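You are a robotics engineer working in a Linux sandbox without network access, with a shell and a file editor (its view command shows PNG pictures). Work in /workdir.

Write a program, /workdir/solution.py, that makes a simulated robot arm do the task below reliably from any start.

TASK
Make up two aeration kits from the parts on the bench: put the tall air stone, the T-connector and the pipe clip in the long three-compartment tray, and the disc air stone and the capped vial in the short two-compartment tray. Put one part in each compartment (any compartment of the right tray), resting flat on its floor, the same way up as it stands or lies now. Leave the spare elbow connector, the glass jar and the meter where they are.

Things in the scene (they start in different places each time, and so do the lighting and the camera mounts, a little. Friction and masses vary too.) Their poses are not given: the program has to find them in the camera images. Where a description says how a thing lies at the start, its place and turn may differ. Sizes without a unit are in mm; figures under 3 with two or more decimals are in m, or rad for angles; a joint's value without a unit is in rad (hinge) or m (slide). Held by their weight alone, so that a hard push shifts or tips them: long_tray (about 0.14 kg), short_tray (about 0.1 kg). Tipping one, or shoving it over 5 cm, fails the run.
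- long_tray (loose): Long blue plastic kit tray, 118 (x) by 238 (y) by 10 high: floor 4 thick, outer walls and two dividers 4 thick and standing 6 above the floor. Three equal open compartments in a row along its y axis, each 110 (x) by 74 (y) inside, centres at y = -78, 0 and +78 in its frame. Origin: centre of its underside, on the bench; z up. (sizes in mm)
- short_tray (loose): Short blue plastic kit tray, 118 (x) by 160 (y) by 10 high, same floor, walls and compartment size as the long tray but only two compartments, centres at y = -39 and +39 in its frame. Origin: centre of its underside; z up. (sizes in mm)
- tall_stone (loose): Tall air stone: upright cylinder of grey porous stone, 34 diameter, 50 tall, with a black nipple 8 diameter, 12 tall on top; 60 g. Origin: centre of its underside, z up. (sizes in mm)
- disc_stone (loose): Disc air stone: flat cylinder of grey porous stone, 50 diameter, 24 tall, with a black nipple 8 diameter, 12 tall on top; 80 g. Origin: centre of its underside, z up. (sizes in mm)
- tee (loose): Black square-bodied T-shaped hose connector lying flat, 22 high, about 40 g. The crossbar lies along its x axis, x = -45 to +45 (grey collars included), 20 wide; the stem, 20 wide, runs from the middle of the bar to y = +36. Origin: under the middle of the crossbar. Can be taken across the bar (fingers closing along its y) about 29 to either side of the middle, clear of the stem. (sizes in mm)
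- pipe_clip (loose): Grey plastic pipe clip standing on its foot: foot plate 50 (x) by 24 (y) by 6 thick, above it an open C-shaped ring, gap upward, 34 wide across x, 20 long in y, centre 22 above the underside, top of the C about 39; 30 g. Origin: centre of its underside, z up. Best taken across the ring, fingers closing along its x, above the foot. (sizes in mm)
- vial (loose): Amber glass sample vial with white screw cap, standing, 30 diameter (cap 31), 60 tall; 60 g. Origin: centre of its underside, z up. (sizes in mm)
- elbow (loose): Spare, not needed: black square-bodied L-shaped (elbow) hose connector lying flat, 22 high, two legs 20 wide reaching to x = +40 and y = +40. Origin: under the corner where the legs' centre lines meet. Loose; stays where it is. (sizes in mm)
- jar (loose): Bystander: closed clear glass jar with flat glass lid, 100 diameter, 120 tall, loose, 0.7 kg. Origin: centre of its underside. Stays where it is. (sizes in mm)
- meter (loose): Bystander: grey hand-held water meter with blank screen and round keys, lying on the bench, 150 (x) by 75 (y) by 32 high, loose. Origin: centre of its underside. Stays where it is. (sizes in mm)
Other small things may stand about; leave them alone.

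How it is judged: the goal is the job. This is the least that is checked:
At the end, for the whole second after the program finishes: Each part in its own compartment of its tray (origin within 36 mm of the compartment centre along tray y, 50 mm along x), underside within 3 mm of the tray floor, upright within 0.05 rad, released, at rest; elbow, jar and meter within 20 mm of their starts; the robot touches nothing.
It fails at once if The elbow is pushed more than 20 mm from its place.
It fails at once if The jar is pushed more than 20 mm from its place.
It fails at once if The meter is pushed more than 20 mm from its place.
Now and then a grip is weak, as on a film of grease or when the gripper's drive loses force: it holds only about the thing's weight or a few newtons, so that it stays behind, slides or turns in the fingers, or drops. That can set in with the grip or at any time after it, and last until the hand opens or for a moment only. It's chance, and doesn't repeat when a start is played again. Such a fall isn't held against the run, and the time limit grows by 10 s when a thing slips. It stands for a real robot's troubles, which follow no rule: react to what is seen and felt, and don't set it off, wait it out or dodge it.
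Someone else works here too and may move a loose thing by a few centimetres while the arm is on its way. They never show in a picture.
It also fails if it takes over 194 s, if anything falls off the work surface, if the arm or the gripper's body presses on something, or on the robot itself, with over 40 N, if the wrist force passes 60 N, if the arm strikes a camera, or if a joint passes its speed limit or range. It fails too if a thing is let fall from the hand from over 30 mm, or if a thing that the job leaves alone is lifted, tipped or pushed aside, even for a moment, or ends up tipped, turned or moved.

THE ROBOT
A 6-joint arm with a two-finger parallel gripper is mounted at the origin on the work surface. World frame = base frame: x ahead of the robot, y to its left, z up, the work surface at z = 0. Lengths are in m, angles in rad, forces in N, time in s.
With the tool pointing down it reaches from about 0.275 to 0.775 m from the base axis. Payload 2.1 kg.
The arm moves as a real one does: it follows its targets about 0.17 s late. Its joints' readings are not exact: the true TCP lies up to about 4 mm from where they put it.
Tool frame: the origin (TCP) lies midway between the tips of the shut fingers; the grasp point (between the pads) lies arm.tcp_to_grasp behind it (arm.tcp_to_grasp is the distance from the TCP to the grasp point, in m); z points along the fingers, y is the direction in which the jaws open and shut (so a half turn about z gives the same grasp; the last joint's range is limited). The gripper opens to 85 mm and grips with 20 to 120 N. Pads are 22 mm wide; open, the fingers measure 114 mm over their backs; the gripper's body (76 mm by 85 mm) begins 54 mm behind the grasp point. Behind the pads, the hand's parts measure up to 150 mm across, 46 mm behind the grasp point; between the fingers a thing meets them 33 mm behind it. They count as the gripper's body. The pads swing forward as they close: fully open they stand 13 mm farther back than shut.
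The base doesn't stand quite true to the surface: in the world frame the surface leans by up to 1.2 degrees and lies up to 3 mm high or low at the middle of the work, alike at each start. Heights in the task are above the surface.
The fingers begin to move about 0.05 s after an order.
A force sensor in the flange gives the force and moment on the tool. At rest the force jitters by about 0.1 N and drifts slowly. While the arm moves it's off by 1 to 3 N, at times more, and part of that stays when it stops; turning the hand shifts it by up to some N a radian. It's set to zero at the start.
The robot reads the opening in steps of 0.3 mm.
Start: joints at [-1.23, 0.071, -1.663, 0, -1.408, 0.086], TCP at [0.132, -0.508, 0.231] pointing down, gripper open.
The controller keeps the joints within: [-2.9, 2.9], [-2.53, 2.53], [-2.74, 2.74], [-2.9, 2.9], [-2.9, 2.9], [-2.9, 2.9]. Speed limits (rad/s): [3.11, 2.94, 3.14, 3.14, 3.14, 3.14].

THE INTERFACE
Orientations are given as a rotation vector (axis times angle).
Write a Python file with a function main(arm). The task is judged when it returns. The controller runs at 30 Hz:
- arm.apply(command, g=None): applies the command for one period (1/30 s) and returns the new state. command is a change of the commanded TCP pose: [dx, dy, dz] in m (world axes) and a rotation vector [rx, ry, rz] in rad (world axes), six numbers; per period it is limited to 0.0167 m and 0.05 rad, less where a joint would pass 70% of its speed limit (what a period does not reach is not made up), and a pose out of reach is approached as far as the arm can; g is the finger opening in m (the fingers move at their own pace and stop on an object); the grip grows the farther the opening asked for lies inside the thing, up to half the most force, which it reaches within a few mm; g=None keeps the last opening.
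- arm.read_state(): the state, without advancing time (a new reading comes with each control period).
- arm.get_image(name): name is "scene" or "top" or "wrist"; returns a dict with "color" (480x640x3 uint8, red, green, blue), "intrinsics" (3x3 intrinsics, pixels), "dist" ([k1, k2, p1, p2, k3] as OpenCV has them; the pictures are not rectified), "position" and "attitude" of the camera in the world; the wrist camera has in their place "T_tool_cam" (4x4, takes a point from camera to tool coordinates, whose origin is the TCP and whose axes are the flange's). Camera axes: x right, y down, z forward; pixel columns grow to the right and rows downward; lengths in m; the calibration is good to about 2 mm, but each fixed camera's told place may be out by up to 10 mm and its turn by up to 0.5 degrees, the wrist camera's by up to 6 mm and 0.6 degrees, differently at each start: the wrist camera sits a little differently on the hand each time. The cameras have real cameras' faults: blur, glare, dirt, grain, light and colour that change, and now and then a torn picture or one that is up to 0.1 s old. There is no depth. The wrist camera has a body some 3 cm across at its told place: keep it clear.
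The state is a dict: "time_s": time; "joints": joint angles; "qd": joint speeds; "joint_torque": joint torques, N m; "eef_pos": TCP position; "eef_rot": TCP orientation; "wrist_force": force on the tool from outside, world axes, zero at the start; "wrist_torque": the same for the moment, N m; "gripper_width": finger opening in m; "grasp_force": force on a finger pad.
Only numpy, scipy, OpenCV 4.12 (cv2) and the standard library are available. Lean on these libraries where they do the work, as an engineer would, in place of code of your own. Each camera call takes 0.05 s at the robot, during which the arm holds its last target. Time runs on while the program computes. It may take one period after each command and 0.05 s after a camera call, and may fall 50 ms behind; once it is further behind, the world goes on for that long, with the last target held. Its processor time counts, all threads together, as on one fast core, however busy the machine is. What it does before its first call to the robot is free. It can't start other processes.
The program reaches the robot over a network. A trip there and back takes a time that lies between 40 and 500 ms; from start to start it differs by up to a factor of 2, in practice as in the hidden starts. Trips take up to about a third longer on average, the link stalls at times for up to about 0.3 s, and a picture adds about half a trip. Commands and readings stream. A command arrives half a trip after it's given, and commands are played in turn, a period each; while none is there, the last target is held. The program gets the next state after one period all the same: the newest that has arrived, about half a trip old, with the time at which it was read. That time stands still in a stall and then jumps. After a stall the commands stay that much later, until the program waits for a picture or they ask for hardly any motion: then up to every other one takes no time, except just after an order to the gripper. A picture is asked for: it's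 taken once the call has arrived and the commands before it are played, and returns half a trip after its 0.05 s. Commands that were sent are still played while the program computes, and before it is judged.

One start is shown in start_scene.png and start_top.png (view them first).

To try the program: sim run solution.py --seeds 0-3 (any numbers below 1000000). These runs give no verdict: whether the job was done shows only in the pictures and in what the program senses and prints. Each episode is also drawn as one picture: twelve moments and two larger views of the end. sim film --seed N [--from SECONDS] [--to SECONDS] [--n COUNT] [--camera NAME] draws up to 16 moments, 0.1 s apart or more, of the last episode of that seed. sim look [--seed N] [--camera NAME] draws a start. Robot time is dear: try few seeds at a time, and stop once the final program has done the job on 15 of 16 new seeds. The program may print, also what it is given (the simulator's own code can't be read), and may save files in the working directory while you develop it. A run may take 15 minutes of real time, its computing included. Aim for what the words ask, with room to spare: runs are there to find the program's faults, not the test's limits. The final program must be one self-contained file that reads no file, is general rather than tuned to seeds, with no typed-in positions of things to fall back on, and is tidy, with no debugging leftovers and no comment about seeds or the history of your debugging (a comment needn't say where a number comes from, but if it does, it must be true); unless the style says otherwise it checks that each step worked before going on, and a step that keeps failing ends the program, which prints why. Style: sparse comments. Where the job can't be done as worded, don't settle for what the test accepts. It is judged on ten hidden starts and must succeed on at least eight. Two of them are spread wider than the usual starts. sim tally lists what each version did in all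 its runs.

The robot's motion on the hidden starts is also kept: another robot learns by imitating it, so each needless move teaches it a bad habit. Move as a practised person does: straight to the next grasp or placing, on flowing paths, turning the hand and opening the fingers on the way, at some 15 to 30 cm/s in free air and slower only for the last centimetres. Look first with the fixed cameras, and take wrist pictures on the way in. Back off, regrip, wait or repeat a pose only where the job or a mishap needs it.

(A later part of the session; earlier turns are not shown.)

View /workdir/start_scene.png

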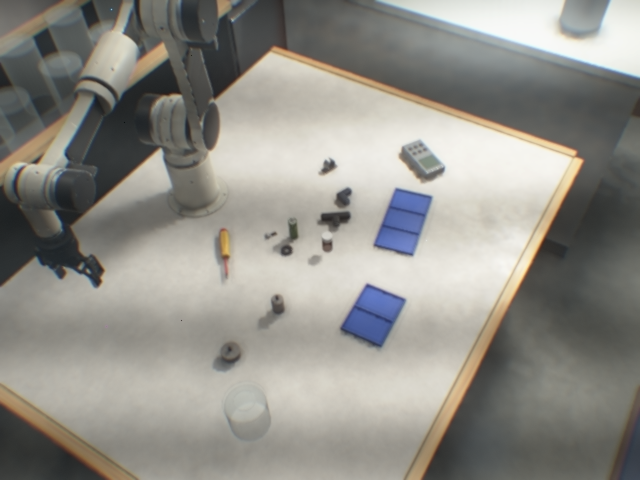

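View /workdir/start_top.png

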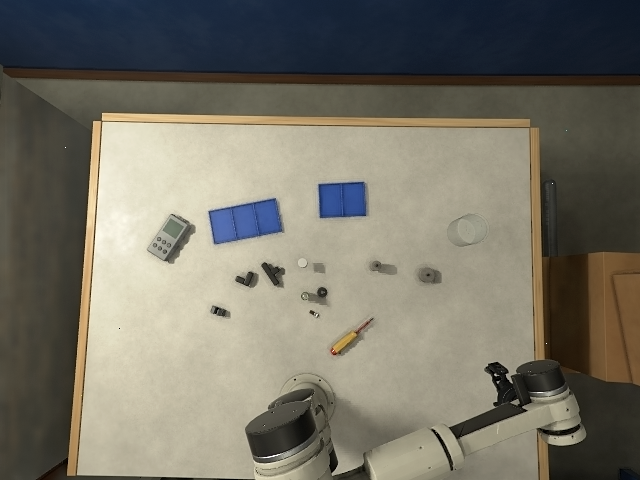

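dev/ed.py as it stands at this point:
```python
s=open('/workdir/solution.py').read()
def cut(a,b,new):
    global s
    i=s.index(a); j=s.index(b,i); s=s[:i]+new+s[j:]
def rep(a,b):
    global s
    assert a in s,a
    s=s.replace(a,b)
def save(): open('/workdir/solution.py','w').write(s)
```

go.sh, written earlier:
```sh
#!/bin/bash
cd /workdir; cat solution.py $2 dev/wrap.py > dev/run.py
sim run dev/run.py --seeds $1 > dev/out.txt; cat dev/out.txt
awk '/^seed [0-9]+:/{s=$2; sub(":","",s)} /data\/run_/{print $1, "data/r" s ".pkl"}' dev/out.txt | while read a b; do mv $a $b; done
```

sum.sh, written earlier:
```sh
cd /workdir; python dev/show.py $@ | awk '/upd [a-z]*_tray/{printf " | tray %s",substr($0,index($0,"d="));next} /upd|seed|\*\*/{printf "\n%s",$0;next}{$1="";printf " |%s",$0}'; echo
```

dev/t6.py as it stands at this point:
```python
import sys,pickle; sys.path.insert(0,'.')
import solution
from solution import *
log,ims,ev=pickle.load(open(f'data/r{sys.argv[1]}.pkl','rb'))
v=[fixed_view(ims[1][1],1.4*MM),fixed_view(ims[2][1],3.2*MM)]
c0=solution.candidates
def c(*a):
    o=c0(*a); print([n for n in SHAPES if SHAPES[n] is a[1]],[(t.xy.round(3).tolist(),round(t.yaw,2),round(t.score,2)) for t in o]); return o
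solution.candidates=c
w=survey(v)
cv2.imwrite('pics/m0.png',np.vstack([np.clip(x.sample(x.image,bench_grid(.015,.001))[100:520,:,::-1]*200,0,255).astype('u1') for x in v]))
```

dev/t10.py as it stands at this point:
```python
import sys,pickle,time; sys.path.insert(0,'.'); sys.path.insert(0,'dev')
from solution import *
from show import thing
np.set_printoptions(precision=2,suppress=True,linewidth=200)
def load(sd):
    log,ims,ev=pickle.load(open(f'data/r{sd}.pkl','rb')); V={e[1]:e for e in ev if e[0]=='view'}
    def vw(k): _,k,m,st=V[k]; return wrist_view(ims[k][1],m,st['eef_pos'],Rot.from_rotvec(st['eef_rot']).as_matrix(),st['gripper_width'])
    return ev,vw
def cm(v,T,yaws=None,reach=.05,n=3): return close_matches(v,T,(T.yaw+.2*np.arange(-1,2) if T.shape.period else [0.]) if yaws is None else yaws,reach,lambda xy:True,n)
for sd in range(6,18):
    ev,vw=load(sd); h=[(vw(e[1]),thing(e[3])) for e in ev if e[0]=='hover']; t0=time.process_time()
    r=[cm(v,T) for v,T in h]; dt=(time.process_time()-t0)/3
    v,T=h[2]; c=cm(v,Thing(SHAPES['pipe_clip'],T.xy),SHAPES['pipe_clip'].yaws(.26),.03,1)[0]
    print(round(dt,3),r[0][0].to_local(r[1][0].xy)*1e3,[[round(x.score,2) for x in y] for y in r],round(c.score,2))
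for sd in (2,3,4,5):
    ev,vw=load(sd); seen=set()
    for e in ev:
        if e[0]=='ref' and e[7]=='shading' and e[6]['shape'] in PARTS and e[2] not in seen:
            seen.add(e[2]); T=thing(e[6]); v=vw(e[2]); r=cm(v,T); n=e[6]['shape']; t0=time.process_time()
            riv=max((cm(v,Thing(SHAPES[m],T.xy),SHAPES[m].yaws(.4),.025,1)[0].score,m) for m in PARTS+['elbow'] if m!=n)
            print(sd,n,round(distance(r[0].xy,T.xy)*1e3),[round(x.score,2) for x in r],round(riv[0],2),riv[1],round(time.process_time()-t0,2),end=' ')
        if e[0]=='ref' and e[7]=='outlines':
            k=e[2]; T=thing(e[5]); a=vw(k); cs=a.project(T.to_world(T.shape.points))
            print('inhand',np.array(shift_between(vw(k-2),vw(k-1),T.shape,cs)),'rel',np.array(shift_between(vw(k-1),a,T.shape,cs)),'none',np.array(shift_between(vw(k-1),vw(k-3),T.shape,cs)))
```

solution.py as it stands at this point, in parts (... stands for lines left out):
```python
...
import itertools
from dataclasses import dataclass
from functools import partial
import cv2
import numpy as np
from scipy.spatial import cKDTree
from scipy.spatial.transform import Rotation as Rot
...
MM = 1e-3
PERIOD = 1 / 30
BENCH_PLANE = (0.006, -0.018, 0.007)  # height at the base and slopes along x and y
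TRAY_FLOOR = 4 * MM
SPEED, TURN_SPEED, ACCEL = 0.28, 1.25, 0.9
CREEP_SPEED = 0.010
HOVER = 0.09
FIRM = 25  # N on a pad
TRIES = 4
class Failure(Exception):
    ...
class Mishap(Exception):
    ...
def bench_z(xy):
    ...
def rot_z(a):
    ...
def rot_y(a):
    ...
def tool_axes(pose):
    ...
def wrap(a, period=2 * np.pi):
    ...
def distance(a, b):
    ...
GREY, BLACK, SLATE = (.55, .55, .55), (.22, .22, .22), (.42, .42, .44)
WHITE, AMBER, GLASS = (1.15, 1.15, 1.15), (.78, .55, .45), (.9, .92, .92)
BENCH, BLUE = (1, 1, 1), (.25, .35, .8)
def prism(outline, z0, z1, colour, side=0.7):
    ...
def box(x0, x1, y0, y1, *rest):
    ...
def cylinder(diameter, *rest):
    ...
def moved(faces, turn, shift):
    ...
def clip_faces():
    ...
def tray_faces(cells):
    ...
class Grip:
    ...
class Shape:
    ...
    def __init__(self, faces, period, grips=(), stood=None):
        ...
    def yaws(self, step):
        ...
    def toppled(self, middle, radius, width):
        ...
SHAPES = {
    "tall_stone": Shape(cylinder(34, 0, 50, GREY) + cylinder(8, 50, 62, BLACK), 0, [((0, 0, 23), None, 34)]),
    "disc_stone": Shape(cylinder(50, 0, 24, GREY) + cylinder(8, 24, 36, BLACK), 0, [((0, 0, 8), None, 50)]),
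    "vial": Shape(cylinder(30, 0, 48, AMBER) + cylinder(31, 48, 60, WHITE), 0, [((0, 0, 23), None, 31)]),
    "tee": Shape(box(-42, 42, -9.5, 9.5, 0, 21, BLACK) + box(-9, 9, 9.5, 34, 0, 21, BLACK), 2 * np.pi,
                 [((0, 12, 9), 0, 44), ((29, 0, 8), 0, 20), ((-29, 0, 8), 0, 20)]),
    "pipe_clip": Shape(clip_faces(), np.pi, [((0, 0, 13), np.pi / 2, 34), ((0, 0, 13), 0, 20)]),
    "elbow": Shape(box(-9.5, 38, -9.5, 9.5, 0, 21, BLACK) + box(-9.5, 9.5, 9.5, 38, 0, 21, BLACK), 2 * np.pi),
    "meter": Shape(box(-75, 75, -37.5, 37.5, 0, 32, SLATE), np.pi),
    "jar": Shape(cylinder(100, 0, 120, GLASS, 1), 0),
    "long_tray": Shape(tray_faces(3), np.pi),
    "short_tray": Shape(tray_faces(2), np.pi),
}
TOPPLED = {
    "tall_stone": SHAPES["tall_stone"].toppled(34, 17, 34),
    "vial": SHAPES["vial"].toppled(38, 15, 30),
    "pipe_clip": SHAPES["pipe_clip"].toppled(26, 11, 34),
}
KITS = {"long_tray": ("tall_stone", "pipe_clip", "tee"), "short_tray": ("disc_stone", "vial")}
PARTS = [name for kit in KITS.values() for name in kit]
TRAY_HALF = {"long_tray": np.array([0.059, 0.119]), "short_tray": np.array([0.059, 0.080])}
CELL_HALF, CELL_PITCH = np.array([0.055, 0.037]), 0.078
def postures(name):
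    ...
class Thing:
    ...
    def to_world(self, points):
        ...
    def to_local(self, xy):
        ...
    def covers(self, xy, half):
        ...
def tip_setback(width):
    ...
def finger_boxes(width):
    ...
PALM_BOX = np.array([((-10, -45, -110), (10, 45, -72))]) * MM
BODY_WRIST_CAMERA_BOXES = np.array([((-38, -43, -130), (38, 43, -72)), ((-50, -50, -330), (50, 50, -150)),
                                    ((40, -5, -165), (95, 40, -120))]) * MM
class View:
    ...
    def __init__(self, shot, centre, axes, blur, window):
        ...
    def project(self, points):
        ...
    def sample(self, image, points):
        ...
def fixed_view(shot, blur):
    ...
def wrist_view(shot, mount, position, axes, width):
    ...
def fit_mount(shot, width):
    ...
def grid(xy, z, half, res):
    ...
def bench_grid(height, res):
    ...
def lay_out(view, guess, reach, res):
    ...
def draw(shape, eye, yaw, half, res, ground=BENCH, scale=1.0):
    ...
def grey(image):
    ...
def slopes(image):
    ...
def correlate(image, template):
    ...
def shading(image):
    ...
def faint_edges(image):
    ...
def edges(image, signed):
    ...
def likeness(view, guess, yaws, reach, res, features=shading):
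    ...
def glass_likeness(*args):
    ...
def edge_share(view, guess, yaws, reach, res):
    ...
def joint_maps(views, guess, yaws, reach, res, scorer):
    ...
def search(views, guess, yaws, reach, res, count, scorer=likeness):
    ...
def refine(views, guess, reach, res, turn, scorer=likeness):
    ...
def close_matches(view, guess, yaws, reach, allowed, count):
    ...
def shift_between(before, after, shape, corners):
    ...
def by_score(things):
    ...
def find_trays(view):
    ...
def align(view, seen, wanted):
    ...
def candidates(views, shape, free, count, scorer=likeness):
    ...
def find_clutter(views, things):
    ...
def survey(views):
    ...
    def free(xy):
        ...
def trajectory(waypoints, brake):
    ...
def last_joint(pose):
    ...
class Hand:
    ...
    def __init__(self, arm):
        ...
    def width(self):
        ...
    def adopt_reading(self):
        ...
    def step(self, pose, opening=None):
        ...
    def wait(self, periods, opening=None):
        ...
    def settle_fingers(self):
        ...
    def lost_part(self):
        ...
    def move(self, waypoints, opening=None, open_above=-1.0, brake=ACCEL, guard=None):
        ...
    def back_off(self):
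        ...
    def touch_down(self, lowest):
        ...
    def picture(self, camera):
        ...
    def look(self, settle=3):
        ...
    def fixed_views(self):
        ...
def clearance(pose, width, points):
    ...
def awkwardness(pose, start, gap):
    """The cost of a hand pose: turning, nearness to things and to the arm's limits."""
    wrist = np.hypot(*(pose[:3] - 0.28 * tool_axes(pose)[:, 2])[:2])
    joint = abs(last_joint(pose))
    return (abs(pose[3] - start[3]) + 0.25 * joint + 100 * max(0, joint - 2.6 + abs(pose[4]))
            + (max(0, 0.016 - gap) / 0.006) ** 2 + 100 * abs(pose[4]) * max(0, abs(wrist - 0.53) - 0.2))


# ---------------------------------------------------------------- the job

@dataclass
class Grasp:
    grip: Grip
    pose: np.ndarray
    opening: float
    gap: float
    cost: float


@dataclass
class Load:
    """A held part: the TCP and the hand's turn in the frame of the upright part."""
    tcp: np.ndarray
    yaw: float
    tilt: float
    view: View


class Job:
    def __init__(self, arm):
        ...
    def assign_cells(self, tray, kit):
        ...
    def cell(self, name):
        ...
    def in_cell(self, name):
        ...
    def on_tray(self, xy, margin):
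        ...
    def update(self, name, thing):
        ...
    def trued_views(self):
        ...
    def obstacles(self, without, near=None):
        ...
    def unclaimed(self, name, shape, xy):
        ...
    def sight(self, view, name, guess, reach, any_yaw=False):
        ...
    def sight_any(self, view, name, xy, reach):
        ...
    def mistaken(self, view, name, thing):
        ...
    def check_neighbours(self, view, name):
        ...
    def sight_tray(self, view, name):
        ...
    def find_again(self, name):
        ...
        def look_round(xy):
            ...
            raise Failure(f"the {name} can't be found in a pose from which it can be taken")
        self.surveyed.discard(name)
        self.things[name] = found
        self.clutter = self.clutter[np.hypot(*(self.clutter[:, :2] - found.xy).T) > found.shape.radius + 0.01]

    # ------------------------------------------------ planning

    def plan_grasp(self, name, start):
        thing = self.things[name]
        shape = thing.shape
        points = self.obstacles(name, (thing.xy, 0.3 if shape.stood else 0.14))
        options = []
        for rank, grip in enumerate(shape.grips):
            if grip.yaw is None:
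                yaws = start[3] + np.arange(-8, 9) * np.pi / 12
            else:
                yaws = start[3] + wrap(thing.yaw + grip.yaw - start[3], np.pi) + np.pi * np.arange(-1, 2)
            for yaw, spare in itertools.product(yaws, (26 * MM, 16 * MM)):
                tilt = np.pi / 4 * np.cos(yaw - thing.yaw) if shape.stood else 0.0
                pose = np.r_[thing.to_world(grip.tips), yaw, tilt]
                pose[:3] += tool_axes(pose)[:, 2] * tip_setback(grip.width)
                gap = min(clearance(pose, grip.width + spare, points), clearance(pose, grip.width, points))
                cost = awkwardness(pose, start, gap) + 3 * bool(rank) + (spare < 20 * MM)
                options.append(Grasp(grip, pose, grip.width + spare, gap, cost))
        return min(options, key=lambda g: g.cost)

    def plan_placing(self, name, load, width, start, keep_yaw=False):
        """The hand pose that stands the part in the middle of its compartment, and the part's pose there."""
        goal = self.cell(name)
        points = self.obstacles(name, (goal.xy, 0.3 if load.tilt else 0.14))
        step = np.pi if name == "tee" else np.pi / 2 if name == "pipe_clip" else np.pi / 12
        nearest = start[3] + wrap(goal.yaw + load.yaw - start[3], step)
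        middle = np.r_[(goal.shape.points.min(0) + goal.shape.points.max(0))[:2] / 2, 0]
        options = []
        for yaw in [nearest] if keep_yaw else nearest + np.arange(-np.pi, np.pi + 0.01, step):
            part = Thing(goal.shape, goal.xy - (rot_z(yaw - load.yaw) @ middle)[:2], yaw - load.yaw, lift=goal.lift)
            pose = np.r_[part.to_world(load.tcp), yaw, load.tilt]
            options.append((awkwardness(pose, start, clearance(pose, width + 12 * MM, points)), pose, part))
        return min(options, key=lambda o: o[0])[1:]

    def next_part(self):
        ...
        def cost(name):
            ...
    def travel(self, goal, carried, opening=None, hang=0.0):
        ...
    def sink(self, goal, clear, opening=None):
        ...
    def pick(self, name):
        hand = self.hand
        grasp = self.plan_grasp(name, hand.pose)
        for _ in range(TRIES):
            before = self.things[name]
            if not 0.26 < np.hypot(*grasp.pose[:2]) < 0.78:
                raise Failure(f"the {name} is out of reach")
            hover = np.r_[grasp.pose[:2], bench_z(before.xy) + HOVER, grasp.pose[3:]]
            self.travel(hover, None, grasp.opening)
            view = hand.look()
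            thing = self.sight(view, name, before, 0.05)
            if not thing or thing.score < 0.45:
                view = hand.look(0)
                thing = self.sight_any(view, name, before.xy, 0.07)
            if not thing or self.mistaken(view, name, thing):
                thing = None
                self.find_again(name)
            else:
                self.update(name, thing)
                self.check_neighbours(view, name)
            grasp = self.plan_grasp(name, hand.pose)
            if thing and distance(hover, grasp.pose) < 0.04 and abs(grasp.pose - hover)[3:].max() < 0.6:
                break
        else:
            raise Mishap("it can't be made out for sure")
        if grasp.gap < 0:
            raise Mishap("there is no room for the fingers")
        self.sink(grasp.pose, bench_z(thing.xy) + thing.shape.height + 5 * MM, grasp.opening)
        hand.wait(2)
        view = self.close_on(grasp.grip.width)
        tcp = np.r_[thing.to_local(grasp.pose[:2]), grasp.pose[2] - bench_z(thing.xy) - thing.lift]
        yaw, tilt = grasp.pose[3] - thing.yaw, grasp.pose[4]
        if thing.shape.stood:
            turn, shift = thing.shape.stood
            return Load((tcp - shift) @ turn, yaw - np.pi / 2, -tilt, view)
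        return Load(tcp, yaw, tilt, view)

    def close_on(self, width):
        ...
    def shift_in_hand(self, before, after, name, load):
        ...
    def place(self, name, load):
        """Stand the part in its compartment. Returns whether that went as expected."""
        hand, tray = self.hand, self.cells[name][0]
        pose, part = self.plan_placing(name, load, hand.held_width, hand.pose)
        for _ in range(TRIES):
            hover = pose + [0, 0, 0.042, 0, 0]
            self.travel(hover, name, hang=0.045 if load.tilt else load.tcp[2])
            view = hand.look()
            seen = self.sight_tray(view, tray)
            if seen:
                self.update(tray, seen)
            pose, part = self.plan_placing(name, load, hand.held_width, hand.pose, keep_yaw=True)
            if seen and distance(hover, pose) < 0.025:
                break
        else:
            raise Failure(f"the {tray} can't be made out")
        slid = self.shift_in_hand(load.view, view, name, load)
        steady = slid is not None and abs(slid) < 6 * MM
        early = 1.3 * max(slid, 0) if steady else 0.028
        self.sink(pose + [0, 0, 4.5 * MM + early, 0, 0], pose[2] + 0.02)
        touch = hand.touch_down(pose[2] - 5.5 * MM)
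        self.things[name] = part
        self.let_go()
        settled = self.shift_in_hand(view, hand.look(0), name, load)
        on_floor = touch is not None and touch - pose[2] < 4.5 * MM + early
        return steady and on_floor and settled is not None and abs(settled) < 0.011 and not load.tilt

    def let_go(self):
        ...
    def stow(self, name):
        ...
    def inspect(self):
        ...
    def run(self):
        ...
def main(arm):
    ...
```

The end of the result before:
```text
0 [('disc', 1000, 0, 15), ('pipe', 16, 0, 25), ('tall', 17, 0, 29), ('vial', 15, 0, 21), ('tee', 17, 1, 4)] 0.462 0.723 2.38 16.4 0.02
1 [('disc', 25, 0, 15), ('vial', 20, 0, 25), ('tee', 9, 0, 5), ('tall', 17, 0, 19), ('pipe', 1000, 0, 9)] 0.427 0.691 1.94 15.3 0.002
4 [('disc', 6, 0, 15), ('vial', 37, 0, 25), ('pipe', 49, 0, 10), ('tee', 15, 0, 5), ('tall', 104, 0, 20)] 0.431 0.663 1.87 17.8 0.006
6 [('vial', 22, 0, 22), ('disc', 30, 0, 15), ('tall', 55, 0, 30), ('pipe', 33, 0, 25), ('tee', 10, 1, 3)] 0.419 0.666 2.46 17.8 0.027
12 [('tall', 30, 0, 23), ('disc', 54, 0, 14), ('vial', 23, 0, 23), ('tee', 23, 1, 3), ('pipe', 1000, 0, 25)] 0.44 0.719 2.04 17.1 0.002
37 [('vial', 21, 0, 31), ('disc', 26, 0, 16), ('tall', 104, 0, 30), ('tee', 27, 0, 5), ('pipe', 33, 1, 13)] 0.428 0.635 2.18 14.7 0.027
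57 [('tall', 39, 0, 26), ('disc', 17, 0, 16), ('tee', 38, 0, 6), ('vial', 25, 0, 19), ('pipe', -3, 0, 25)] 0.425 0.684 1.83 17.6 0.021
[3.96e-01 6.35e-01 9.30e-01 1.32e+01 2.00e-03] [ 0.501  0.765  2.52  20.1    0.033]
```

```bash
cd /workdir; python - <<'E'
import sys; sys.path.insert(0,'dev')
from ed import *
cut("    def plan_grasp","    def plan_placing",'''    def plan_grasp(self, name, start):
        """The handiest grasp. The hand leans for a toppled part, and to keep away from a close neighbour."""
        thing = self.things[name]
        best = min(self.grasps(name, start, 0.0), key=lambda g: g.cost)
        if best.gap < 8 * MM and not thing.shape.stood:
            best = min([best, *self.grasps(name, start, 0.3), *self.grasps(name, start, -0.3)], key=lambda g: g.cost)
        return best

    def grasps(self, name, start, lean):
        thing = self.things[name]
        shape = thing.shape
        points = self.obstacles(name, (thing.xy, 0.3 if shape.stood else 0.17 if lean else 0.13))
        for rank, grip in enumerate(shape.grips):
            if grip.yaw is None:
                yaws = start[3] + np.arange(-8, 9) * np.pi / 12
            else:
                yaws = start[3] + wrap(thing.yaw + grip.yaw - start[3], np.pi) + np.pi * np.arange(-1, 2)
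            for yaw, spare in itertools.product(yaws, (26 * MM, 16 * MM)):
                tilt = np.pi / 4 * np.cos(yaw - thing.yaw) if shape.stood else lean
                pose = np.r_[thing.to_world(grip.tips + [0, 0, 8 * MM * abs(lean)]), yaw, tilt]
                pose[:3] += tool_axes(pose)[:, 2] * tip_setback(grip.width)
                gap = min(clearance(pose, grip.width + spare, points), clearance(pose, grip.width, points))
                cost = awkwardness(pose, start, gap) + 3 * bool(rank) + 2 * bool(lean) + (spare < 20 * MM)
                yield Grasp(grip, pose, grip.width + spare, gap, cost)

''')
rep('''        middle = np.r_[(goal.shape.points.min(0) + goal.shape.points.max(0))[:2] / 2, 0]
''','''        middle = np.r_[(goal.shape.points.min(0) + goal.shape.points.max(0))[:2] / 2, 0]
        inward = np.clip(np.hypot(*goal.xy) - 0.745, 0, max(0, CELL_HALF[0] - goal.shape.radius - 8 * MM))
        goal.xy = goal.xy - inward * rot_z(goal.yaw)[:2, 0] * np.sign(rot_z(goal.yaw)[:2, 0] @ goal.xy)
''')
rep("""    tilt: float
    view: View
""","""    tilt: float
    view: View
    righted: bool = False
""")
rep("-tilt, view)","-tilt, view, righted=True)"); rep("0.045 if load.tilt else","0.045 if load.righted else"); rep("and not load.tilt","and not load.righted")
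save()
E
OMP_NUM_THREADS=1 python dev/t11.py
cat > dev/topple.py <<'E'
def DEVMAIN(arm):
    j=Job(arm); h=j.hand
    far=lambda n: np.hypot(*(j.obstacles(n)[:,:2]-j.things[n].xy).T).min()
    n=max(TOP,key=far); L=j.pick(n); p=h.pose.copy()
    if ONTRAY:
        q,_=j.plan_placing(n,L,h.width,h.pose); q[:2]=j.cell(n).xy; j.travel(q+[0,0,.04,0,0],n,hang=.03); p=q+[0,0,.004,0,0]; j.things[n].xy=q[:2]
    h.move([p+[0,0,.03,0,0]]); h.move([p+[0,0,.03,0,-.8]]); h.move([p+[0,0,.013,0,-.8]],brake=.2); h.wait(6); h.held_width=None; h.wait(25,.07)
    h.move([p+[0,0,.1,0,-.8]]); print('toppled '+n); j.find_again(n); j.left=[n]
    for _ in range(3):
        t=j.stow(n); print(f'result {t}')
        if not t: break
E
(echo "TOP=['tall_stone'];ONTRAY=0"; cat dev/topple.py) > dev/x.py; dev/go.sh 21 dev/x.py;(echo "TOP=['vial'];ONTRAY=0"; cat dev/topple.py) > dev/x.py; dev/go.sh 19 dev/x.py; (echo "TOP=['pipe_clip'];ONTRAY=0"; cat dev/topple.py) > dev/x.py; dev/go.sh 20 dev/x.py; for s in 21 19 20; do bash dev/sum.sh $s; cp pics/m0.png pics/w$s.png; done; python -c "
import cv2,numpy as np
cv2.imwrite('pics/m0.png',np.vstack([cv2.imread(f'pics/w{s}.png') for s in (21,19,20)]))"
```

View /workdir/pics/m0.png

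```text
0 [('disc', 1000, 0, 15), ('pipe', 16, 0, 25), ('tall', 17, 0, 29), ('vial', 15, 0, 21), ('tee', 17, 1, 4)] 0.462 0.723 2.38 16.4 0.019
1 [('disc', 25, 0, 15), ('vial', 20, 0, 25), ('tee', 9, 0, 5), ('tall', 17, 0, 19), ('pipe', 1000, 0, 9)] 0.427 0.691 1.94 15.3 0.003
6 [('vial', 22, 0, 22), ('disc', 30, 0, 15), ('tall', 55, 0, 30), ('pipe', 33, 0, 25), ('tee', 10, 1, 3)] 0.419 0.666 2.46 17.8 0.024
12 [('tall', 30, 0, 23), ('disc', 54, 0, 14), ('vial', 23, 0, 23), ('tee', 23, 1, 3), ('pipe', 1000, 0, 25)] 0.44 0.719 2.04 17.1 0.003
37 [('vial', 21, 0, 31), ('disc', 26, 0, 16), ('tall', 1000, 0, 30), ('tee', 27, 0, 5), ('pipe', 33, 1, 13)] 0.428 0.635 2.18 14.7 0.023
57 [('tall', 39, 0, 26), ('disc', 17, 0, 16), ('tee', 38, 0, 6), ('vial', 25, 0, 19), ('pipe', 3, 0, 26)] 0.425 0.684 1.83 17.6 0.068
[3.96e-01 6.35e-01 9.30e-01 1.32e+01 2.00e-03] [ 0.501  0.762  2.52  20.1    0.068]
seed 21: ran (20.12 s, 1.47 s of it while the program computed)
  peaks (forces smoothed over 0.04 s; joint_speed as a share of its limit): {'wrist_N': 14.68, 'joint_speed': 0.59}
  printed:
    8.8 toppled tall_stone
    18.6 result None
    /workdir/data/run_217162751.pkl
seed 21 drawn, picture: /workdir/pics/film_89_21.png
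1 run
seed 19: ran (20.28 s, 1.39 s of it while the program computed)
  peaks (forces smoothed over 0.04 s; joint_speed as a share of its limit): {'wrist_N': 12.33, 'joint_speed': 0.67}
  printed:
    8.7 toppled vial
    18.7 result None
    /workdir/data/run_217211672.pkl
seed 19 drawn, picture: /workdir/pics/film_90_19.png
1 run
seed 20: ran (58.03 s, 10.13 s of it while the program computed)
  peaks (forces smoothed over 0.04 s; joint_speed as a share of its limit): {'wrist_N': 14.54, 'joint_speed': 0.41}; upsets: ['tall_stone was moved 26 mm at 4.4 s']
  printed:
    10.0 toppled pipe_clip
    31.7 result it can't be made out for sure
    44.0 result it can't be made out for sure
    56.2 result it can't be made out for sure
    /workdir/data/run_217355541.pkl
seed 20 drawn, picture: /workdir/pics/film_91_20.png
1 run

seed 21
4.2 upd tall_stone [ 478.8 -154.5] d=[ -2.9 -11.1] s=0.76 | closed w=32.2 f=58 q6=1.10 gap=39
8.8 ** toppled tall_stone
10.0 ** found tall_stone {'shape': '/tall_stone', 'xy': array([ 0.5, -0.1]), 'yaw': 1.7946109242101358, 'score': 0.7528786659240723, 'lift': 0.0} in_cell=False
11.3 upd tall_stone [ 474.  -122.1] d=[ 2.8 -5. ] s=0.67 | closed w=31.9 f=60 q6=2.36 gap=14 | tray d=[-5.4  1.4] s=0.70 | sh -1/0.47 | touch None f=60 | sh 1/0.50 | ok=False
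18.6 ** found tall_stone {'shape': 'tall_stone', 'xy': array([ 0.6, -0.3]), 'yaw': 0.0, 'score': 0.8845039010047913, 'lift': 0.004} in_cell=True
18.6 ** result None

seed 19
4.1 upd vial [ 494.8 -284.7] d=[ -0.9 -11.4] s=0.66 | closed w=29.3 f=58 q6=0.87 gap=1000
8.7 ** toppled vial
10.0 ** found vial {'shape': '/vial', 'xy': array([ 0.5, -0.3]), 'yaw': 1.8113947782402084, 'score': 0.6433572769165039, 'lift': 0.0} in_cell=False
11.2 upd vial [ 491.7 -269.2] d=[ 2.8 -5.2] s=0.79 | closed w=28.0 f=61 q6=2.22 gap=46 | tray d=[ 0.3 -1.2] s=0.81 | sh -2/0.52 | touch None f=60 | sh 0/0.45 | ok=False
18.7 ** found vial {'shape': 'vial', 'xy': array([ 0.6, -0.2]), 'yaw': 0.0, 'score': 0.8997665047645569, 'lift': 0.004} in_cell=True
18.7 ** result None

seed 20
5.3 upd pipe_clip [371.7 253.9] d=[0.4 6.1] s=0.59 | closed w=32.6 f=59 q6=2.55 gap=9
10.0 ** toppled pipe_clip
19.4 ** found pipe_clip {'shape': 'pipe_clip', 'xy': array([0.4, 0.3]), 'yaw': 2.6532741228718346, 'score': 0.44303447008132935, 'lift': 0.0} in_cell=False
22.3 ** found pipe_clip {'shape': 'pipe_clip', 'xy': array([0.4, 0.3]), 'yaw': 2.6532741228718346, 'score': 0.4421963095664978, 'lift': 0.0} in_cell=False
25.1 ** found pipe_clip {'shape': 'pipe_clip', 'xy': array([0.4, 0.3]), 'yaw': 2.6874333882308137, 'score': 0.45354241132736206, 'lift': 0.0} in_cell=False
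28.0 ** found pipe_clip {'shape': 'pipe_clip', 'xy': array([0.4, 0.3]), 'yaw': 2.6874333882308137, 'score': 0.4691823124885559, 'lift': 0.0} in_cell=False
30.7 ** found pipe_clip {'shape': 'pipe_clip', 'xy': array([0.4, 0.3]), 'yaw': 2.6874333882308137, 'score': 0.468669593334198, 'lift': 0.0} in_cell=False
31.7 ** found pipe_clip {'shape': 'pipe_clip', 'xy': array([0.4, 0.3]), 'yaw': 2.6874333882308137, 'score': 0.4552755355834961, 'lift': 0.0} in_cell=False
31.7 ** result it can't be made out for sure
34.5 ** found pipe_clip {'shape': 'pipe_clip', 'xy': array([0.4, 0.3]), 'yaw': 2.6874333882308137, 'score': 0.4505276679992676, 'lift': 0.0} in_cell=False
37.3 ** found pipe_clip {'shape': 'pipe_clip', 'xy': array([0.4, 0.3]), 'yaw': 2.6874333882308137, 'score': 0.4767586588859558, 'lift': 0.0} in_cell=False
40.1 ** found pipe_clip {'shape': 'pipe_clip', 'xy': array([0.4, 0.3]), 'yaw': 2.6874333882308137, 'score': 0.4563835561275482, 'lift': 0.0} in_cell=False
43.0 ** found pipe_clip {'shape': 'pipe_clip', 'xy': array([0.4, 0.3]), 'yaw': 2.6874333882308137, 'score': 0.4544484317302704, 'lift': 0.0} in_cell=False
44.0 ** found pipe_clip {'shape': 'pipe_clip', 'xy': array([0.4, 0.3]), 'yaw': 2.6874333882308137, 'score': 0.45119091868400574, 'lift': 0.0} in_cell=False
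44.0 ** result it can't be made out for sure
46.8 ** found pipe_clip {'shape': 'pipe_clip', 'xy': array([0.4, 0.3]), 'yaw': 2.6874333882308137, 'score': 0.45756179094314575, 'lift': 0.0} in_cell=False
49.5 ** found pipe_clip {'shape': 'pipe_clip', 'xy': array([0.4, 0.3]), 'yaw': 2.6874333882308137, 'score': 0.4353014826774597, 'lift': 0.0} in_cell=False
52.3 ** found pipe_clip {'shape': 'pipe_clip', 'xy': array([0.4, 0.3]), 'yaw': 2.6874333882308137, 'score': 0.44733959436416626, 'lift': 0.0} in_cell=False
55.2 ** found pipe_clip {'shape': 'pipe_clip', 'xy': array([0.4, 0.3]), 'yaw': 2.6874333882308137, 'score': 0.4559873640537262, 'lift': 0.0} in_cell=False
56.2 ** found pipe_clip {'shape': 'pipe_clip', 'xy': array([0.4, 0.3]), 'yaw': 2.6874333882308137, 'score': 0.45293936133384705, 'lift': 0.0} in_cell=False
56.2 ** result it can't be made out for sure
```

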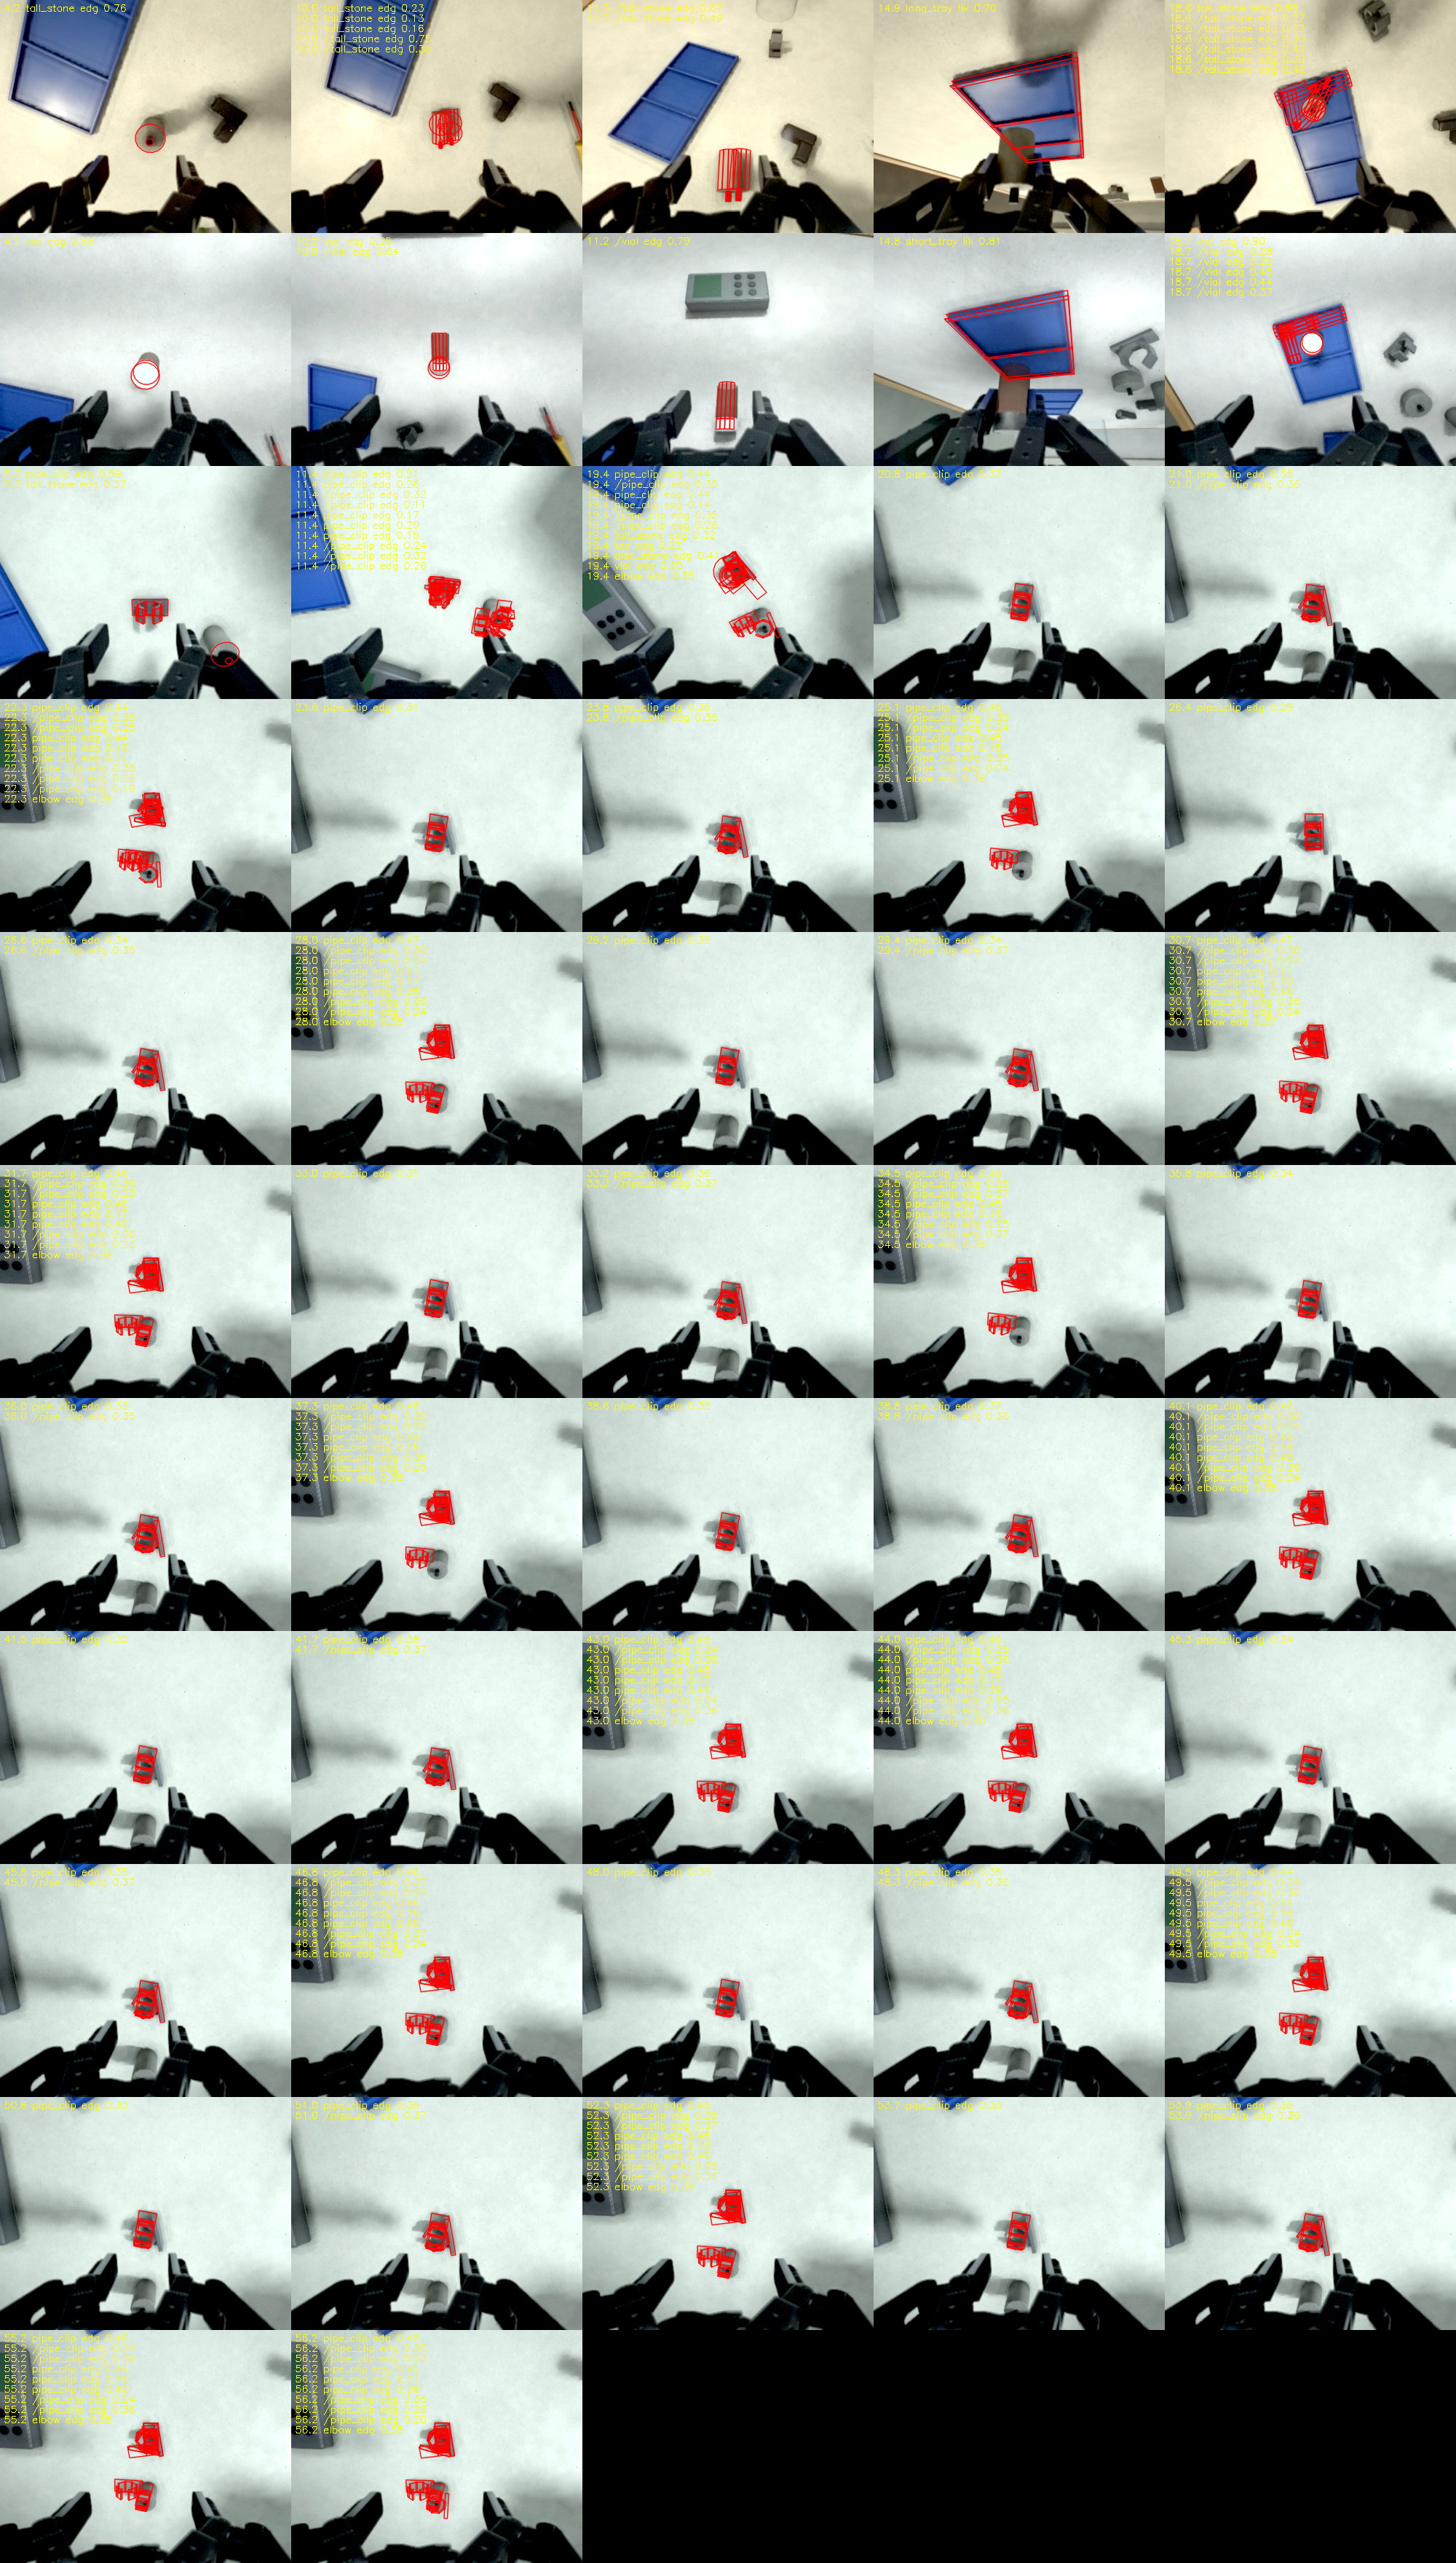

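```bash
cd /workdir; python - <<'E'
import sys; sys.path.insert(0,'dev'); sys.path.insert(0,'.')
src=open('dev/t10.py').read(); exec(src[:src.index('for sd in range(6')])
ev,vw=load(20); o=[];o2=[];seen=set()
for e in ev:
    if e[0]=='ref' and e[6]['shape']=='/pipe_clip' and e[2] not in seen and len(o)<4:
        seen.add(e[2]); v=vw(e[2]); b=thing(e[6]); uv=v.project(b.to_world(b.shape.points)); c=uv.mean(0).astype(int)-45
        im=cv2.resize(np.clip(v.image[c[1]:c[1]+90,c[0]:c[0]+90,::-1]*240,0,255).astype('u1'),None,fx=5,fy=5,interpolation=cv2.INTER_CUBIC); o.append(im.copy())
        for (i,j),nn in zip(b.shape.spans,b.shape.normals):
            if nn[2]>.6: cv2.polylines(im,[(((uv[i:j]-c)*5+2)*16).astype('i4')],True,(0,0,255),1,cv2.LINE_AA,4)
        o2.append(im)
cv2.imwrite('pics/m0.png',np.vstack([np.hstack(o),np.hstack(o2)]))
for sd in (2,3,4,5,18,19,21):
    ev,vw=load(sd); out=[]
    for e in ev:
        if e[0]=='ref' and 'tray' in e[6]['shape']:
            T=thing(e[6]); v=vw(e[2]); L=np.arange(-12,9,2)
            sc=[refine([v],Thing(T.shape,T.xy,T.yaw,lift=l*MM),.006,1.3*MM,0).score for l in L]; out.append(int(L[np.argmax(sc)]))
    print(sd,out)
E
```

View /workdir/pics/m0.png

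```text
2 [-6, -4, -4, -10, -8]
3 [-2, -6, -2, -4, -6]
4 [-8, -8, -4, -4, -4]
5 [-4, -4, -4, -6, -4]
18 [-6, -4, -2, -2, -6]
19 [-2]
21 [0]
```

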